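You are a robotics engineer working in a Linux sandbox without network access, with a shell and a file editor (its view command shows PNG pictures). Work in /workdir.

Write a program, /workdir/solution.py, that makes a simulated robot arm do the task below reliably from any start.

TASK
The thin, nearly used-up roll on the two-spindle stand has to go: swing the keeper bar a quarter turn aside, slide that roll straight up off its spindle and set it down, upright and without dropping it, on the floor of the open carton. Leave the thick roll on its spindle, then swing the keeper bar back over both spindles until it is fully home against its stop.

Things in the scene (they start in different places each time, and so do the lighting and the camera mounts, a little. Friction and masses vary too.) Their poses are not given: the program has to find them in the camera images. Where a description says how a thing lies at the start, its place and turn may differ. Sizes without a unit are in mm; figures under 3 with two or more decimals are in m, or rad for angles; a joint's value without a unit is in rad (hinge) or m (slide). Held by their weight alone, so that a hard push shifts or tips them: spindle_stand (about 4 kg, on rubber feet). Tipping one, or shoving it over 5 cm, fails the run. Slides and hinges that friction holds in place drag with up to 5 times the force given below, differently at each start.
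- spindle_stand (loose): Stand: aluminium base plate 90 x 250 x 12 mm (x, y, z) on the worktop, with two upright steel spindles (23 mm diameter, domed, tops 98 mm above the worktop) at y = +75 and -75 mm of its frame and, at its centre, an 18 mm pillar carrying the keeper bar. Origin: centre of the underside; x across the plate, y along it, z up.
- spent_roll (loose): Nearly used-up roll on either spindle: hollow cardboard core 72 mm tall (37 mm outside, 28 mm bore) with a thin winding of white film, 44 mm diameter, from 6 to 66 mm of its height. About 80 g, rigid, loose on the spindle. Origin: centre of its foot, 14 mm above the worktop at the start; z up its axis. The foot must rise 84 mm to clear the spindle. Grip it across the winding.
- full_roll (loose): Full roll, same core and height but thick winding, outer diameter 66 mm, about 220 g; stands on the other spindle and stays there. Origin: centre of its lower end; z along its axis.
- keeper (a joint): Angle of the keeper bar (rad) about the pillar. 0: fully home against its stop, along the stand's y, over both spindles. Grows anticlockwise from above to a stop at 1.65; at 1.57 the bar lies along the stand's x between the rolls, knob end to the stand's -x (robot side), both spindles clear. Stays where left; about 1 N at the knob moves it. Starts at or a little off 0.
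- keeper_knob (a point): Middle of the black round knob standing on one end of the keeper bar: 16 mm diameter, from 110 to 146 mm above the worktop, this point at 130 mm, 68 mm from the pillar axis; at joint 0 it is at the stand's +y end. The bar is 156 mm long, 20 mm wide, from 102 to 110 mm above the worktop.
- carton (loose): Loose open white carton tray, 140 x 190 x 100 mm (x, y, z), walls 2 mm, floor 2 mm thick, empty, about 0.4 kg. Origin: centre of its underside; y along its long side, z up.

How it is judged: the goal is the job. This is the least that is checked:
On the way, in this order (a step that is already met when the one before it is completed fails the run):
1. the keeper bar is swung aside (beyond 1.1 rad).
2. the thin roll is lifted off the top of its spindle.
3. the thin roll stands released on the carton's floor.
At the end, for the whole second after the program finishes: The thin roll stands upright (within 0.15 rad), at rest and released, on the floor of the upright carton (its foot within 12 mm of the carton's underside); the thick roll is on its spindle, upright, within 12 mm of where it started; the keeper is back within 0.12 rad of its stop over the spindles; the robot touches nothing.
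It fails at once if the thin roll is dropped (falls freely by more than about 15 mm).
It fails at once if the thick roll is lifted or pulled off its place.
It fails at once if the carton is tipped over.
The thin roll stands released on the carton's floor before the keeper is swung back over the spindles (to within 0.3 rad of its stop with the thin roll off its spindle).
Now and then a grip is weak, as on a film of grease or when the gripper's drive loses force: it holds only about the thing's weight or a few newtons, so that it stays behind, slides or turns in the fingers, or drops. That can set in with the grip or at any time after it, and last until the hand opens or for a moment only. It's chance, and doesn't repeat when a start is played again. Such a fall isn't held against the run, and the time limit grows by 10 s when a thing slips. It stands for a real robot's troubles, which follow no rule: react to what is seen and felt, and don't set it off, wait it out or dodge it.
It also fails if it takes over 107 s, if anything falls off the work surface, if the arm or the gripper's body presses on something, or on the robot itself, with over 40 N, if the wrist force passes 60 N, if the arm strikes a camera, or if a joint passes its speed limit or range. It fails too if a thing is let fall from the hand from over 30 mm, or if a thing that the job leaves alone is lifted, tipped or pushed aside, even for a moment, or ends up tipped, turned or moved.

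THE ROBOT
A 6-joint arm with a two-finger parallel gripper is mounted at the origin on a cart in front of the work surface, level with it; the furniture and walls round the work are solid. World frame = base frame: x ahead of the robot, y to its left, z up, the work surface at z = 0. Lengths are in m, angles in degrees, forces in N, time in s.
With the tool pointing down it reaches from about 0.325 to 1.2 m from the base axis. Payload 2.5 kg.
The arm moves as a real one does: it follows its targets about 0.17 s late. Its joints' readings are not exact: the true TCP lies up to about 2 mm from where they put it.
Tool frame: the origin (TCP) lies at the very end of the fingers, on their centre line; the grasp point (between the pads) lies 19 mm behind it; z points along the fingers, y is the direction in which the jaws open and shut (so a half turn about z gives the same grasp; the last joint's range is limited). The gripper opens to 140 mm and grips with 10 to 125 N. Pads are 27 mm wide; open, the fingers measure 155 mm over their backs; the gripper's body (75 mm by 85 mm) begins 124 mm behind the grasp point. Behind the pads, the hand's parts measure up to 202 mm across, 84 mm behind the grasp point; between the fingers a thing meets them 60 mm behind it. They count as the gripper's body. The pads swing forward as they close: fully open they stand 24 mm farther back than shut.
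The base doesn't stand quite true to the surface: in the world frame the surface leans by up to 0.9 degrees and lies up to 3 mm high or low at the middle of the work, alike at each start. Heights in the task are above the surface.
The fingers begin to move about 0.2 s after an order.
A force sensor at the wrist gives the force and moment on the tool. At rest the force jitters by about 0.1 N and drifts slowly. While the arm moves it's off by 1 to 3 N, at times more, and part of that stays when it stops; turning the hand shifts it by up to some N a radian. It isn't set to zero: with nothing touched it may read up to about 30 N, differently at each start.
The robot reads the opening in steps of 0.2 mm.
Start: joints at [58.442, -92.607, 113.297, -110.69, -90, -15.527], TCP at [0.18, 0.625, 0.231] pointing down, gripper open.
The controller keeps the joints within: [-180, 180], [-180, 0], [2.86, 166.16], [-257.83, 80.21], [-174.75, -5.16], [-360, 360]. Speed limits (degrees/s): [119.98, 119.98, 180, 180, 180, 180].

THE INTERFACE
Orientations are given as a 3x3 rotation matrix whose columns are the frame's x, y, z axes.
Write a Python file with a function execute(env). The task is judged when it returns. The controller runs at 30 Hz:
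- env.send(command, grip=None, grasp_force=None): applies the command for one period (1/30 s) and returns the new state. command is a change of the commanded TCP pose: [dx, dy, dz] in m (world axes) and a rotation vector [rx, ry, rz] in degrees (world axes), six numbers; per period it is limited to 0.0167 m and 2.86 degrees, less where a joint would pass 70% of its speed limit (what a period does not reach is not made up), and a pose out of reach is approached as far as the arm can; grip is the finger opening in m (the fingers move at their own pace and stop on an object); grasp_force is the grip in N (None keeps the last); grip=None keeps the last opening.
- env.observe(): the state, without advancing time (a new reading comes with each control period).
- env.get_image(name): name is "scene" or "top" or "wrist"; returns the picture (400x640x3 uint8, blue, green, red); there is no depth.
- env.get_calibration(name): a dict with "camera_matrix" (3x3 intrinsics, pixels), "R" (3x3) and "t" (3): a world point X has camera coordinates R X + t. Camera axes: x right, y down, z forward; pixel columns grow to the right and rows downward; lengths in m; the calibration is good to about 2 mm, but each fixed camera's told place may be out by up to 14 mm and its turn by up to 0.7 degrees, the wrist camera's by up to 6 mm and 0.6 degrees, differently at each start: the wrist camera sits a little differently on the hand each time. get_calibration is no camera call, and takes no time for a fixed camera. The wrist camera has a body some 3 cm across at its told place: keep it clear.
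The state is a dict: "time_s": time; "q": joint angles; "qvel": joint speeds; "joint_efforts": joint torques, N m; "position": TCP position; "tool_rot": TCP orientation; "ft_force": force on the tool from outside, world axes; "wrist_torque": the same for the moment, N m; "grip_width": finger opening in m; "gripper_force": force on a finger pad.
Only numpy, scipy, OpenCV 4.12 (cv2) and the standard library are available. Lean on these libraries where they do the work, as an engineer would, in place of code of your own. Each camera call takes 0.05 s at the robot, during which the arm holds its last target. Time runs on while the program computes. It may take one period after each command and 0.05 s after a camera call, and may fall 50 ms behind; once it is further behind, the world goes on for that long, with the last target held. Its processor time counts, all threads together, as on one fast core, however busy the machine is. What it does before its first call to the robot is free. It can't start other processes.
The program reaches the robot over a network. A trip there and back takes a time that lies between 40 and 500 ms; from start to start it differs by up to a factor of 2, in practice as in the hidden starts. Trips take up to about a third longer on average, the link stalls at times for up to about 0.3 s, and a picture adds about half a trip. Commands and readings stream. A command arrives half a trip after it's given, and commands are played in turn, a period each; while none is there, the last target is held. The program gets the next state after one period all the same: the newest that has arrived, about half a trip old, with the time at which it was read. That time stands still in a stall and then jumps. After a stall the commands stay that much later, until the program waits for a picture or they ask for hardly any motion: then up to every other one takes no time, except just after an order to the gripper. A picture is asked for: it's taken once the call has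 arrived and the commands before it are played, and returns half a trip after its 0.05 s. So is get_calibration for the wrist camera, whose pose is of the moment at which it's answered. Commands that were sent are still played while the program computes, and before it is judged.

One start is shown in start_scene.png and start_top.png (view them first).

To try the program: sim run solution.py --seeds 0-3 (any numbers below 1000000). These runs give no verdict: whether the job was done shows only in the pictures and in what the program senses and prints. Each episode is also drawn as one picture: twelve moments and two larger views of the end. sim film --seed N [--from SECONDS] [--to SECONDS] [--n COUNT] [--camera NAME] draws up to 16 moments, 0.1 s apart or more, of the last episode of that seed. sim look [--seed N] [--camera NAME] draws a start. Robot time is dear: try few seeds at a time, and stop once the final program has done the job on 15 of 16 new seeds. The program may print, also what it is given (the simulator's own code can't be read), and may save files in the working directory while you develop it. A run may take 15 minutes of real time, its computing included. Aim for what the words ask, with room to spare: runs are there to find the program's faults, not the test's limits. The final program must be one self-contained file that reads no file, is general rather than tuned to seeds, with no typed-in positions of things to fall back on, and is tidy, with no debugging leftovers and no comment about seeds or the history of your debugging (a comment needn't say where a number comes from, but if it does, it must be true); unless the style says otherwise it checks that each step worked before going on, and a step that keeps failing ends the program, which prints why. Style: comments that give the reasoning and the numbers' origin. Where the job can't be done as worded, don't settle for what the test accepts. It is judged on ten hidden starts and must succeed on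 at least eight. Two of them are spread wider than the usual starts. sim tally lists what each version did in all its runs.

View /workdir/start_scene.png

View /workdir/start_top.png

```bash
cd /workdir; ls -la; sim --help; nproc; python3 -c "import cv2,scipy,numpy;print(cv2.__version__,scipy.__version__,numpy.__version__)"
```

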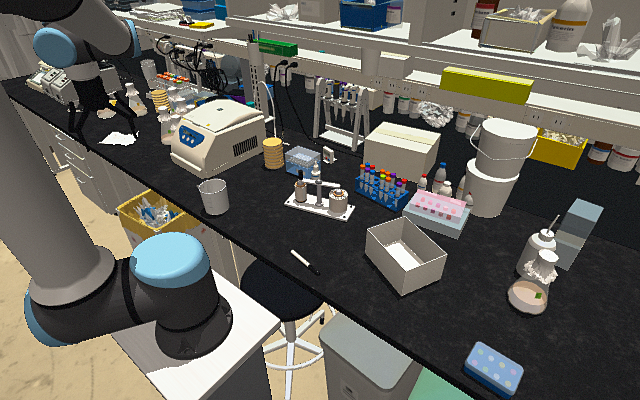

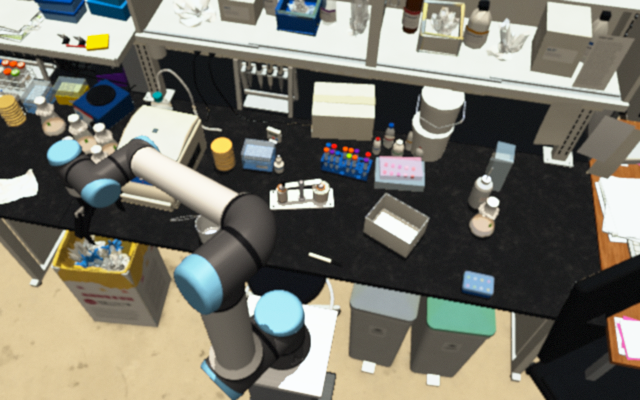

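```text
total 888
drwxr-xr-x  3 agent agent   4096 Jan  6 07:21 .
drwxr-xr-x 23 root  root    4096 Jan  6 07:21 ..
drwxr-xr-x  2 agent agent   4096 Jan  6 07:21 pics
-rw-r--r--  1 agent agent 499125 Jan  1  1970 start_scene.png
-rw-r--r--  1 agent agent 394298 Jan  1  1970 start_top.png
usage: sim [-h] {run,look,film,tally} ...

positional arguments:
  {run,look,film,tally}

options:
  -h, --help            show this help message and exit
4
4.12.0 1.16.1 2.3.5
```

```bash
cd /workdir; for c in run look film tally; do sim $c --help; done; for s in 0 1 2 3 4 5; do sim look --seed $s; done; ls pics
```

```text
usage: sim run [-h] [--seeds SEEDS] [--film] program

positional arguments:
  program

options:
  -h, --help     show this help message and exit
  --seeds SEEDS
  --film
usage: sim look [-h] [--seed SEED] [--camera CAMERA]

options:
  -h, --help       show this help message and exit
  --seed SEED
  --camera CAMERA
usage: sim film [-h] [--seed SEED] [--from START] [--to STOP] [--n N]
                [--camera CAMERA]

options:
  -h, --help       show this help message and exit
  --seed SEED
  --from START
  --to STOP
  --n N
  --camera CAMERA
usage: sim tally [-h] [program]

positional arguments:
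  program

options:
  -h, --help  show this help message and exit
picture: /workdir/pics/look_1.png
picture: /workdir/pics/look_2.png
picture: /workdir/pics/look_3.png
picture: /workdir/pics/look_4.png
picture: /workdir/pics/look_5.png
picture: /workdir/pics/look_6.png
look_1.png
look_2.png
look_3.png
look_4.png
look_5.png
look_6.png
```

```bash
cd /workdir; python3 -c "
import cv2,numpy as np
ims=[cv2.imread(f'pics/look_{i}.png') for i in range(1,7)]
print([i.shape for i in ims])
cv2.imwrite('m.png',np.vstack([np.hstack(ims[i:i+2]) for i in (0,2,4)]))"
cat > probe.py <<'E'
import numpy as np, cv2
np.set_printoptions(precision=4,suppress=True)
def execute(env):
    print(env.observe())
    for n in ('scene','top','wrist'):
        c=env.get_calibration(n); print(n,c, 'pos',-np.array(c['R']).T@np.array(c['t']))
        cv2.imwrite(f'p_{n}.png',env.get_image(n))
    print(env.observe())
E
sim run probe.py --seeds 0
```

View /workdir/m.png

View /workdir/p_wrist.png

```text
[(400, 640, 3), (400, 640, 3), (400, 640, 3), (400, 640, 3), (400, 640, 3), (400, 640, 3)]
seed 0: ran (2.33 s)
  peaks (forces smoothed over 0.04 s; joint_speed as a share of its limit): {'wrist_N': 0.04, 'joint_speed': 0.0}
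  printed:
    {'time_s': 0.0, 'q': array([  58.4405,  -92.6078,  113.2989, -110.6893,  -90.0003,  -15.5302]), 'qvel': array([ 0.0425, -0.0307, -0.0887, -0.0828, -0.0813, -0.0064]), 'joint_efforts': array([  0.2912, -40.7491, -44.565 ,  -4.2635,  -0.0137,   0.0085]), 'position': array([0.1795, 0.6247, 0.2312]), 'tool_rot': array([[ 0.2761,  0.9611, -0.    ],
           [ 0.9611, -0.2761, -0.    ],
           [-0.    , -0.    , -1.    ]]), 'ft_force': array([  3.8982,   7.5762, -12.6955]), 'wrist_torque': array([ 0.1945, -0.2362, -0.0804]), 'gripper_force': 0.0, 'grip_width': 0.13991900000000002}
    scene {'camera_matrix': array([[354.0476,   0.    , 318.5294],
           [  0.    , 354.0476, 199.4418],
           [  0.    ,   0.    ,   1.    ]]), 'R': array([[ 0.6204, -0.7835, -0.0358],
           [-0.4786, -0.342 , -0.8087],
           [ 0.6214,  0.5188, -0.5871]]), 't': array([-0.3177,  0.308 ,  0.9322])} pos [-0.2348 -0.6272  0.785 ]
    top {'camera_matrix': array([[548.3469,   0.    , 318.9359],
           [  0.    , 548.3469, 203.9906],
           [  0.    ,   0.    ,   1.    ]]), 'R': array([[ 0.1916, -0.9815, -0.0036],
           [-0.7987, -0.1538, -0.5818],
           [ 0.5704,  0.1144, -0.8133]]), 't': array([-0.099 ,  0.4735,  1.8152])} pos [-0.6384 -0.232   1.7514]
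    wrist {'camera_matrix': array([[318.4933,   0.    , 318.2387],
           [  0.    , 318.4933, 201.3702],
           [  0.    ,   0.    ,   1.    ]]), 'R': array([[ 0.9613, -0.2756, -0.0004],
           [-0.269 , -0.9387,  0.2157],
           [-0.0598, -0.2073, -0.9765]]), 't': array([-0.02  ,  0.6063,  0.6009])} pos [0.2183 0.6881 0.4559]
    {'time_s': 0.9583, 'q': array([  58.4401,  -92.6085,  113.2941, -110.6901,  -90.0009,  -15.5286]), 'qvel': array([ 0.0875,  0.0372,  0.0403, -0.0719,  0.0125, -0.089 ]), 'joint_efforts': array([  0.2425, -40.8023, -44.5582,  -4.2761,   0.0032,   0.0099]), 'position': array([0.1795, 0.6247, 0.2313]), 'tool_rot': array([[ 0.2762,  0.9611,  0.0001],
           [ 0.9611, -0.2762,  0.0001],
           [ 0.0001,  0.    , -1.    ]]), 'ft_force': array([  3.8463,   7.6084, -12.5809]), 'wrist_torque': array([ 0.1953, -0.2362, -0.0803]), 'gripper_force': 0.0, 'grip_width': 0.13991900000000002}
1 run
```

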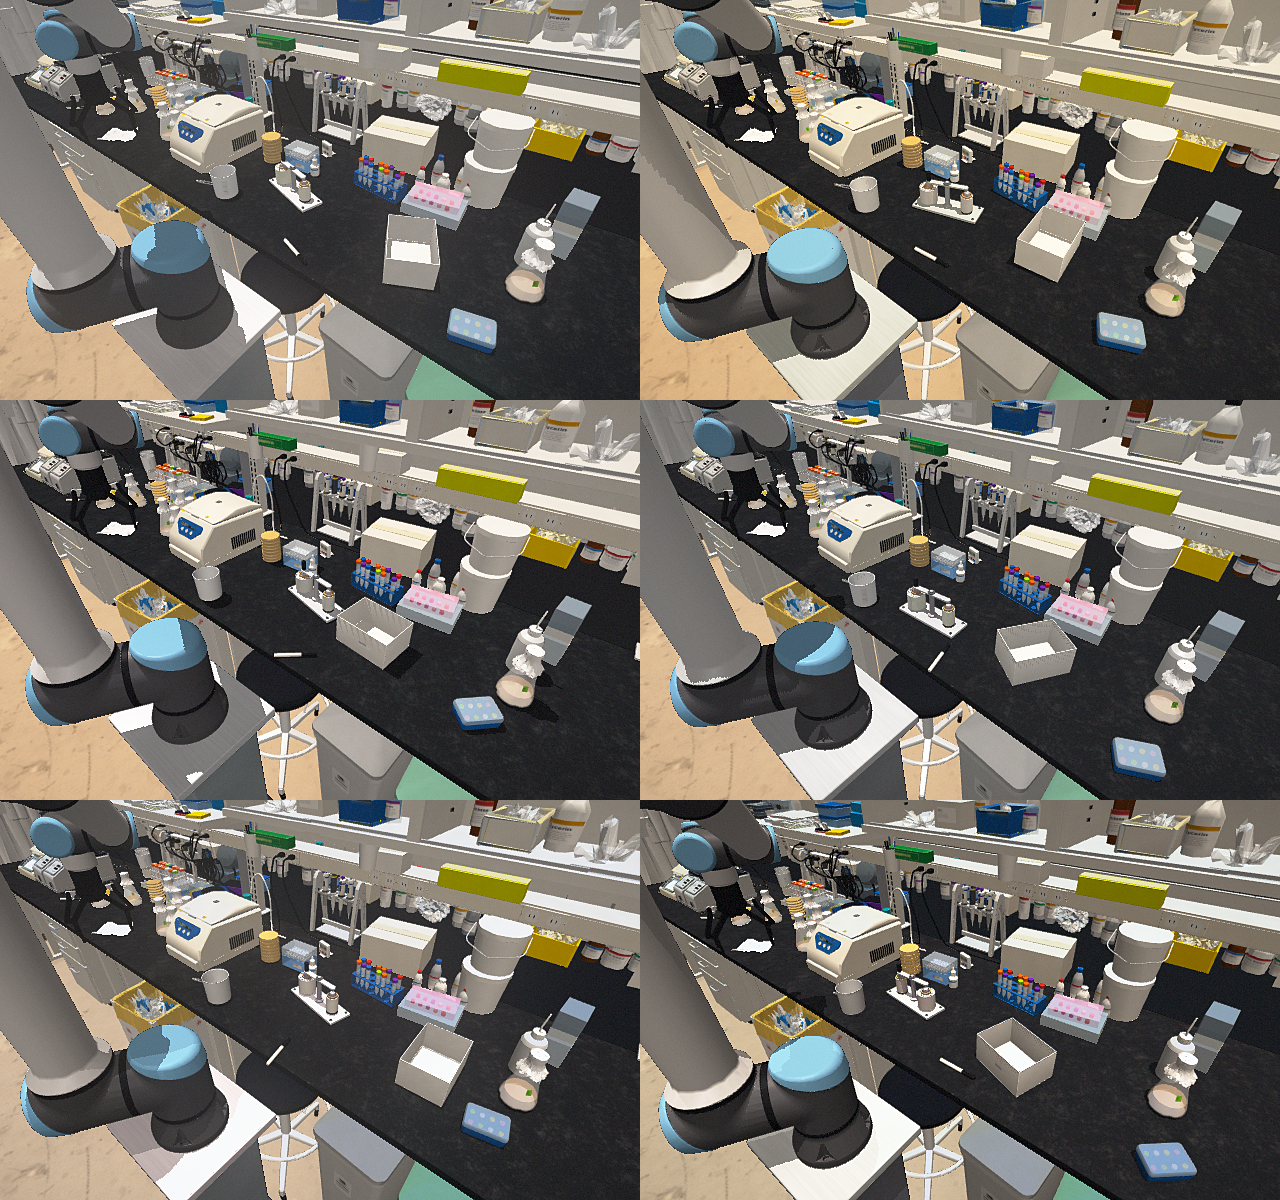

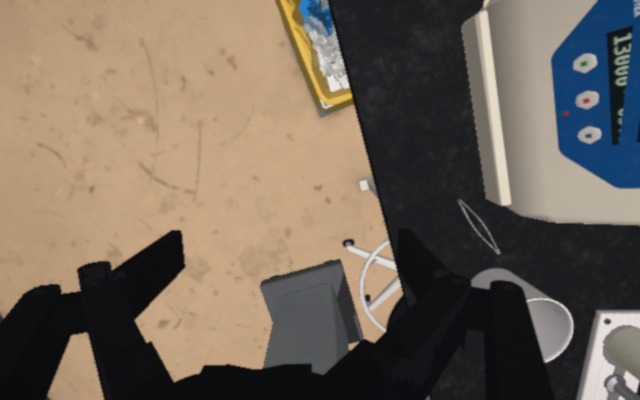

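```bash
cd /workdir; mkdir -p d; cat > probe.py <<'E'
import numpy as np, cv2, pickle, time, os
from scipy.spatial.transform import Rotation as Rot
np.set_printoptions(precision=4,suppress=True)
def down(yaw):
    c,s=np.cos(np.radians(yaw)),np.sin(np.radians(yaw))
    return np.array([[c,s,0],[s,-c,0],[0,0,-1.]])
def execute(env):
    s=env.observe(); P=[s['position'].copy(),s['tool_rot'].copy()]
    out=[]
    def move(p,R,grip=None):
        d=np.array(p)-P[0]; r=Rot.from_matrix(R@P[1].T).as_rotvec(degrees=True)
        n=int(30*max(np.linalg.norm(d)/0.25,np.linalg.norm(r)/50,0.5))
        u=np.linspace(0,1,n+1); u=(1-np.cos(np.pi*u))/2
        for k in np.diff(u): s=env.send(np.r_[d*k,r*k],grip)
        P[0]=np.array(p);P[1]=R
        t0=s['time_s']
        for i in range(25):
            s=env.send(np.zeros(6))
        print('t',s['time_s'],'err',(s['position']-P[0])*1e3,'q',s['q'],s['ft_force'])
    def snap(n='wrist'):
        im=env.get_image(n); c=env.get_calibration(n); s=env.observe()
        out.append((n,im,c,s))
    snap('scene');snap('top')
    move([0.2,0.6,0.36],P[1])
    move([0.48,-0.03,0.36],down(0));snap()
    move([0.52,0.1,0.2],down(0));snap()
    move([0.6,0.05,0.2],down(80));snap()
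    move([0.6,0.15,0.2],down(-80));snap()
    move([0.5,-0.22,0.22],down(0));snap()
    move([0.5,-0.22,0.22],down(0),0.0);snap()
    k=len([f for f in os.listdir('d') if f.startswith('v')])
    pickle.dump(out,open(f'd/v{int(time.time()*1000)%10**7}.pkl','wb'))
E
sim run probe.py --seeds 0-2; ls d; python3 -c "
import pickle,glob,cv2,numpy as np
for i,f in enumerate(sorted(glob.glob('d/v*'))):
    o=pickle.load(open(f,'rb'))[2:]
    ims=[x[1] for x in o]
    cv2.imwrite(f'm{i}.png',np.vstack([np.hstack(ims[i:i+2]) for i in (0,2,4)]))
    for n,im,c,s in o:
        R=s['tool_rot'];print(np.round(R.T@(-c['R'].T@c['t']-s['position']),5),np.round((R.T@c['R'].T).ravel(),4))
"
```

View /workdir/m0.png

View /workdir/m1.png

```text
seed 0: ran (21.47 s)
  peaks (forces smoothed over 0.04 s; joint_speed as a share of its limit): {'wrist_N': 2.61, 'joint_speed': 0.65}
  printed:
    t 1.8667 err [ 0.036   0.0261 -0.0034] q [ 55.596  -97.3843 104.2747 -96.8905 -90.0024 -18.3715] [  3.9801   7.7089 -12.8406]
    t 5.4333 err [0.0094 0.027  0.0188] q [ -24.7831 -113.2669  115.6471  -92.3805  -90.      -24.7832] [  5.4979   5.8604 -12.7878]
    t 7.5833 err [-0.0003  0.0325  0.033 ] q [  -8.296  -104.0458  126.1896 -112.1461  -89.9976   -8.2941] [  5.7094   5.7362 -12.7326]
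    t 10.4833 err [0.0181 0.0285 0.0456] q [ -12.0327  -96.2061  119.9546 -113.7525  -89.9976  -92.0297] [  3.7172   7.722  -12.6731]
    t 14.9833 err [0.0229 0.0152 0.0397] q [  -2.3012  -94.5294  118.4624 -113.936   -90.0021   77.7002] [  3.9969   3.4993 -12.7666]
    t 17.8583 err [0.0043 0.0248 0.0345] q [ -42.3209 -102.995   123.269  -110.2771  -90.0003  -42.3161] [  5.4981   5.9282 -12.9499]
    t 19.65 err [-0.0068  0.0259  0.0128] q [ -42.3223 -102.9936  123.2695 -110.2757  -89.9994  -42.3228] [  5.4923   5.8099 -12.8366]
seed 1: ran (21.38 s)
  peaks (forces smoothed over 0.04 s; joint_speed as a share of its limit): {'wrist_N': 2.62, 'joint_speed': 0.65}
  printed:
    t 1.7917 err [-0.0147  0.0027 -0.0249] q [ 55.5969 -97.388  104.28   -96.8914 -89.9994 -18.374 ] [ 1.133  -7.0206 -3.2759]
    t 5.375 err [0.0031 0.0045 0.011 ] q [ -24.7861 -113.2671  115.6479  -92.3807  -90.      -24.7859] [-0.5208 -7.062  -3.3151]
    t 7.5167 err [ 0.0061 -0.0101  0.0178] q [  -8.2988 -104.0437  126.1893 -112.1463  -90.0003   -8.3006] [-0.6474 -7.1635 -3.1581]
    t 10.425 err [ 0.0124 -0.0002  0.0305] q [ -12.0348  -96.2046  119.9543 -113.751   -89.9989  -92.0341] [ 1.3479 -6.9557 -3.2428]
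    t 14.9083 err [ 0.002  -0.0291  0.0255] q [  -2.3068  -94.5307  118.4644 -113.9335  -90.0001   77.6919] [-0.9671 -5.3719 -3.3102]
    t 17.775 err [ 0.0257 -0.0146  0.0238] q [ -42.3226 -102.9902  123.2663 -110.2784  -90.0003  -42.32  ] [-0.443  -7.0181 -3.2875]
    t 19.5667 err [ 0.0114 -0.0211  0.0413] q [ -42.3239 -102.9939  123.268  -110.2797  -90.0007  -42.3223] [-0.4359 -7.0309 -3.2123]
seed 2: ran (22.57 s)
  peaks (forces smoothed over 0.04 s; joint_speed as a share of its limit): {'wrist_N': 2.6, 'joint_speed': 0.64}
  printed:
    t 1.925 err [ 0.0153  0.034  -0.0227] q [ 55.5967 -97.3857 104.2784 -96.8951 -90.0002 -18.3716] [ -0.4703  -2.8312 -11.0433]
    t 5.525 err [0.0262 0.007  0.034 ] q [ -24.7858 -113.2673  115.6464  -92.3825  -89.9984  -24.7866] [ -1.0142  -3.0871 -10.8715]
    t 7.8333 err [-0.0002  0.0142  0.017 ] q [  -8.2968 -104.0427  126.1882 -112.1438  -89.9994   -8.2997] [ -0.8632  -3.2554 -10.9405]
    t 10.8833 err [-0.0077  0.0115 -0.0133] q [ -12.0355  -96.2028  119.9565 -113.7507  -89.9967  -92.0241] [ -0.3418  -2.8481 -10.9421]
    t 15.5167 err [0.0206 0.0163 0.0193] q [  -2.3015  -94.5276  118.4624 -113.9354  -90.0014   77.6958] [ -1.3394  -2.6541 -10.7411]
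    t 18.5583 err [0.0327 0.0799 0.0147] q [ -42.3157 -102.9935  123.2697 -110.2781  -89.9983  -42.3048] [ -0.8552  -2.9431 -10.9227]
    t 20.5917 err [0.0104 0.0065 0.0127] q [ -42.3236 -102.9914  123.268  -110.2765  -89.998   -42.3242] [ -0.8728  -3.0599 -10.8008]
seed 0 drawn, picture: /workdir/pics/film_4_0.png
seed 1 drawn, picture: /workdir/pics/film_4_1.png
seed 2 drawn, picture: /workdir/pics/film_4_2.png
3 run
v195880.pkl
v198410.pkl
v199741.pkl
[ 0.07161  0.01978 -0.2247 ] [ 6.000e-04 -9.765e-01 -2.157e-01  1.000e+00  7.000e-04 -3.000e-04
  4.000e-04 -2.157e-01  9.765e-01]
[ 0.07159  0.01977 -0.22469] [ 6.000e-04 -9.765e-01 -2.157e-01  1.000e+00  7.000e-04 -2.000e-04
  4.000e-04 -2.157e-01  9.765e-01]
[ 0.07159  0.01978 -0.22466] [ 6.000e-04 -9.764e-01 -2.157e-01  1.000e+00  7.000e-04 -3.000e-04
  5.000e-04 -2.157e-01  9.764e-01]
[ 0.0716   0.01978 -0.22469] [ 6.000e-04 -9.765e-01 -2.157e-01  1.000e+00  6.000e-04 -3.000e-04
  4.000e-04 -2.157e-01  9.765e-01]
[ 0.07161  0.01977 -0.2247 ] [ 6.000e-04 -9.765e-01 -2.157e-01  1.000e+00  7.000e-04 -3.000e-04
  4.000e-04 -2.157e-01  9.765e-01]
[ 0.07159  0.01978 -0.22467] [ 6.000e-04 -9.764e-01 -2.158e-01  1.000e+00  6.000e-04 -2.000e-04
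  4.000e-04 -2.158e-01  9.764e-01]
[ 0.0716   0.0198  -0.22471] [ 5.000e-04 -9.765e-01 -2.157e-01  1.000e+00  6.000e-04 -3.000e-04
  4.000e-04 -2.157e-01  9.765e-01]
[ 0.07159  0.01977 -0.2247 ] [ 6.000e-04 -9.765e-01 -2.157e-01  1.000e+00  7.000e-04 -3.000e-04
  4.000e-04 -2.157e-01  9.765e-01]
[ 0.07159  0.01978 -0.22467] [ 6.000e-04 -9.765e-01 -2.157e-01  1.000e+00  6.000e-04 -3.000e-04
  4.000e-04 -2.157e-01  9.765e-01]
[ 0.07158  0.01979 -0.22468] [ 6.000e-04 -9.765e-01 -2.157e-01  1.000e+00  7.000e-04 -2.000e-04
  4.000e-04 -2.157e-01  9.765e-01]
[ 0.07161  0.0198  -0.22472] [ 6.000e-04 -9.765e-01 -2.157e-01  1.000e+00  6.000e-04 -2.000e-04
  3.000e-04 -2.157e-01  9.765e-01]
[ 0.07159  0.01977 -0.22467] [ 6.000e-04 -9.764e-01 -2.158e-01  1.000e+00  6.000e-04 -3.000e-04
  4.000e-04 -2.158e-01  9.764e-01]
[ 0.07161  0.01979 -0.22468] [ 6.000e-04 -9.764e-01 -2.158e-01  1.000e+00  7.000e-04 -3.000e-04
  4.000e-04 -2.158e-01  9.764e-01]
[ 0.0716   0.01974 -0.22469] [ 7.000e-04 -9.764e-01 -2.157e-01  1.000e+00  8.000e-04 -3.000e-04
  4.000e-04 -2.157e-01  9.765e-01]
[ 0.07158  0.01981 -0.22468] [ 5.000e-04 -9.764e-01 -2.157e-01  1.000e+00  6.000e-04 -3.000e-04
  4.000e-04 -2.157e-01  9.765e-01]
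[ 0.07158  0.01979 -0.22469] [ 6.000e-04 -9.764e-01 -2.158e-01  1.000e+00  7.000e-04 -3.000e-04
  4.000e-04 -2.158e-01  9.764e-01]
[ 0.07159  0.0198  -0.22469] [ 5.000e-04 -9.764e-01 -2.158e-01  1.000e+00  6.000e-04 -3.000e-04
  4.000e-04 -2.158e-01  9.764e-01]
[ 0.07159  0.01979 -0.2247 ] [ 5.000e-04 -9.765e-01 -2.157e-01  1.000e+00  6.000e-04 -3.000e-04
  4.000e-04 -2.157e-01  9.765e-01]
```

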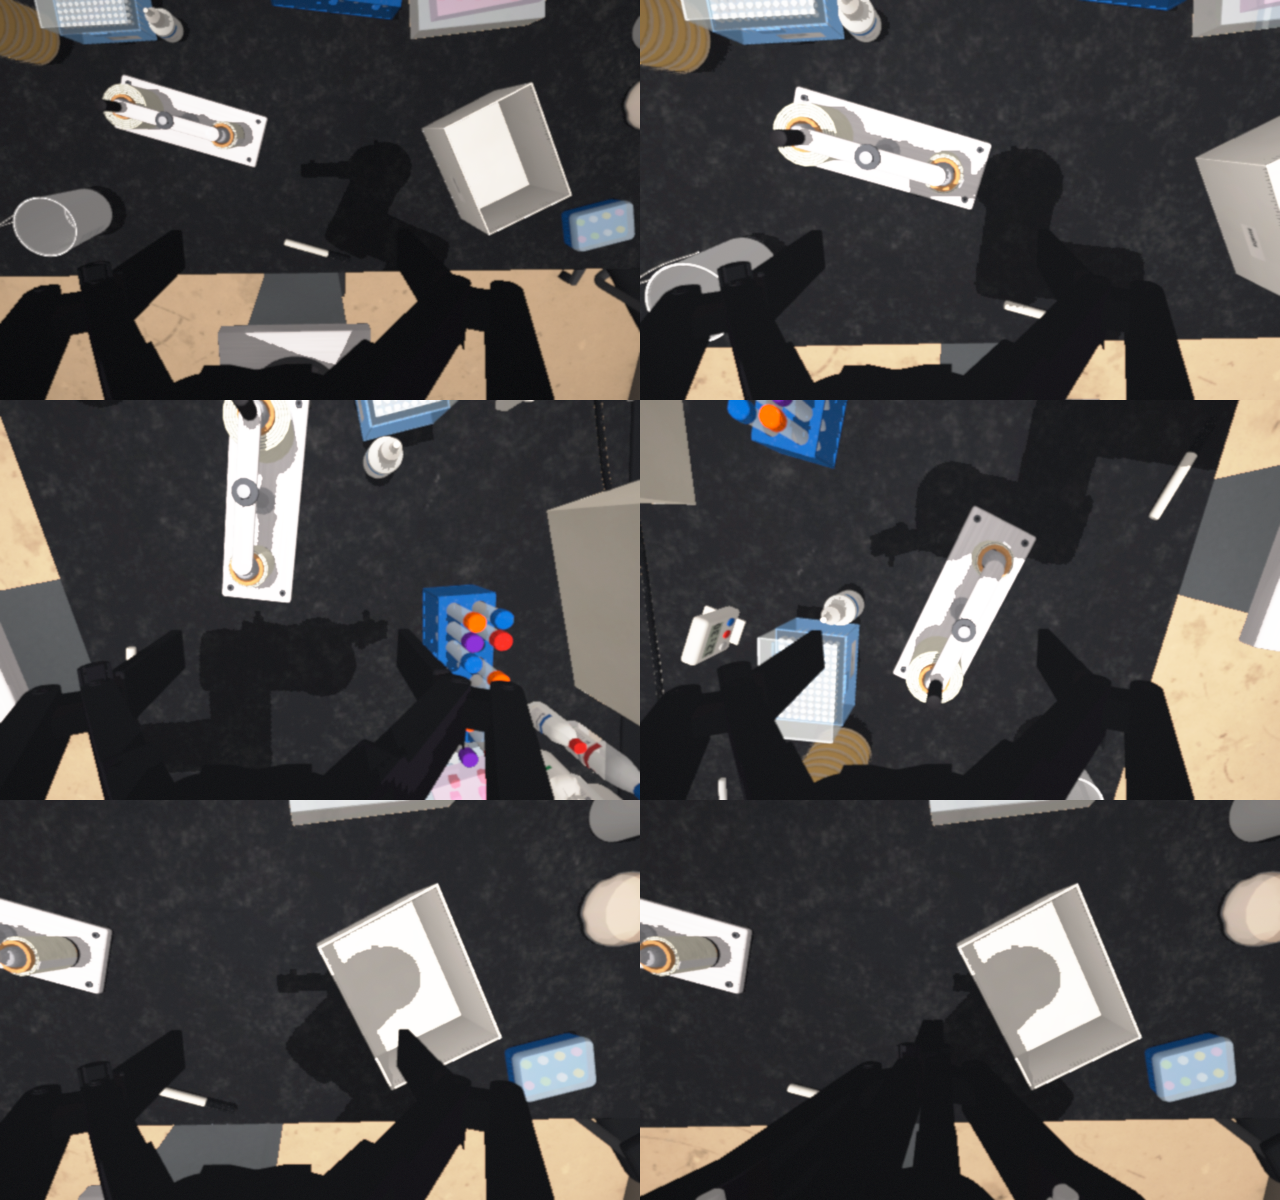

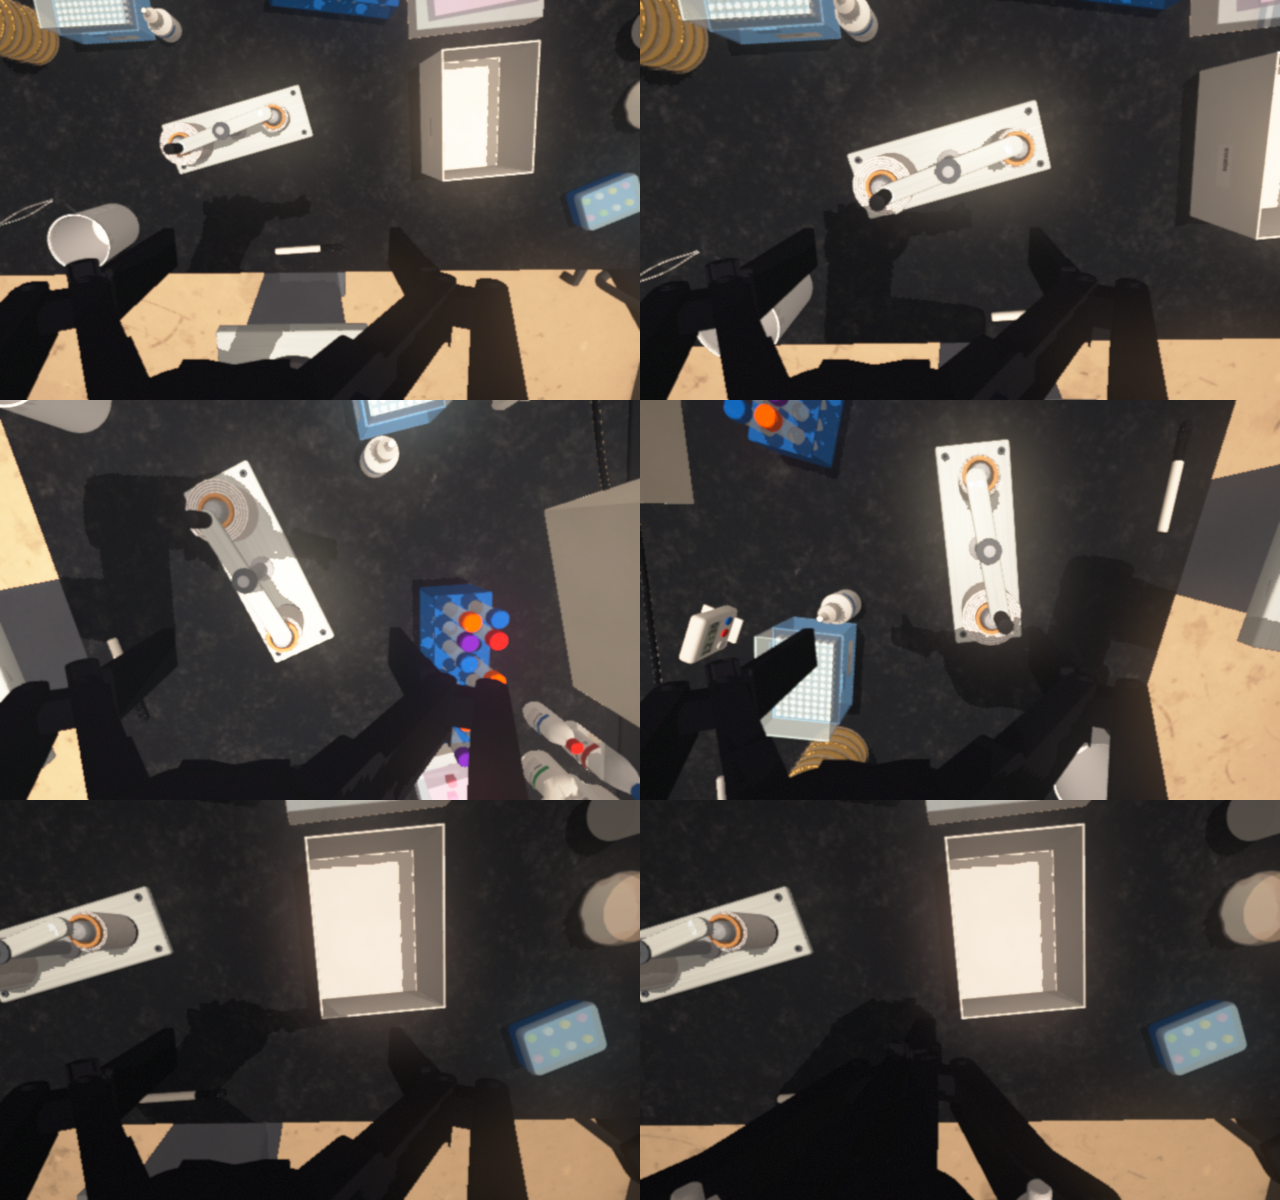

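```bash
cd /workdir; python3 -c "
import pickle,glob,cv2,numpy as np
F=sorted(glob.glob('d/v*'))
o=[pickle.load(open(f,'rb'))[2:] for f in F]
def cr(im,x,y): return cv2.resize(im[y:y+150,x:x+240],None,fx=3,fy=3,interpolation=cv2.INTER_CUBIC)
a=cr(o[0][1][1],120,75);b=cr(o[1][1][1],190,85);c=cr(o[1][2][1],140,60);d=cr(o[0][3][1],200,160)
cv2.imwrite('m.png',np.vstack([np.hstack([a,b]),np.hstack([c,d])]))
"
```

View /workdir/m.png

View /workdir/m2.png

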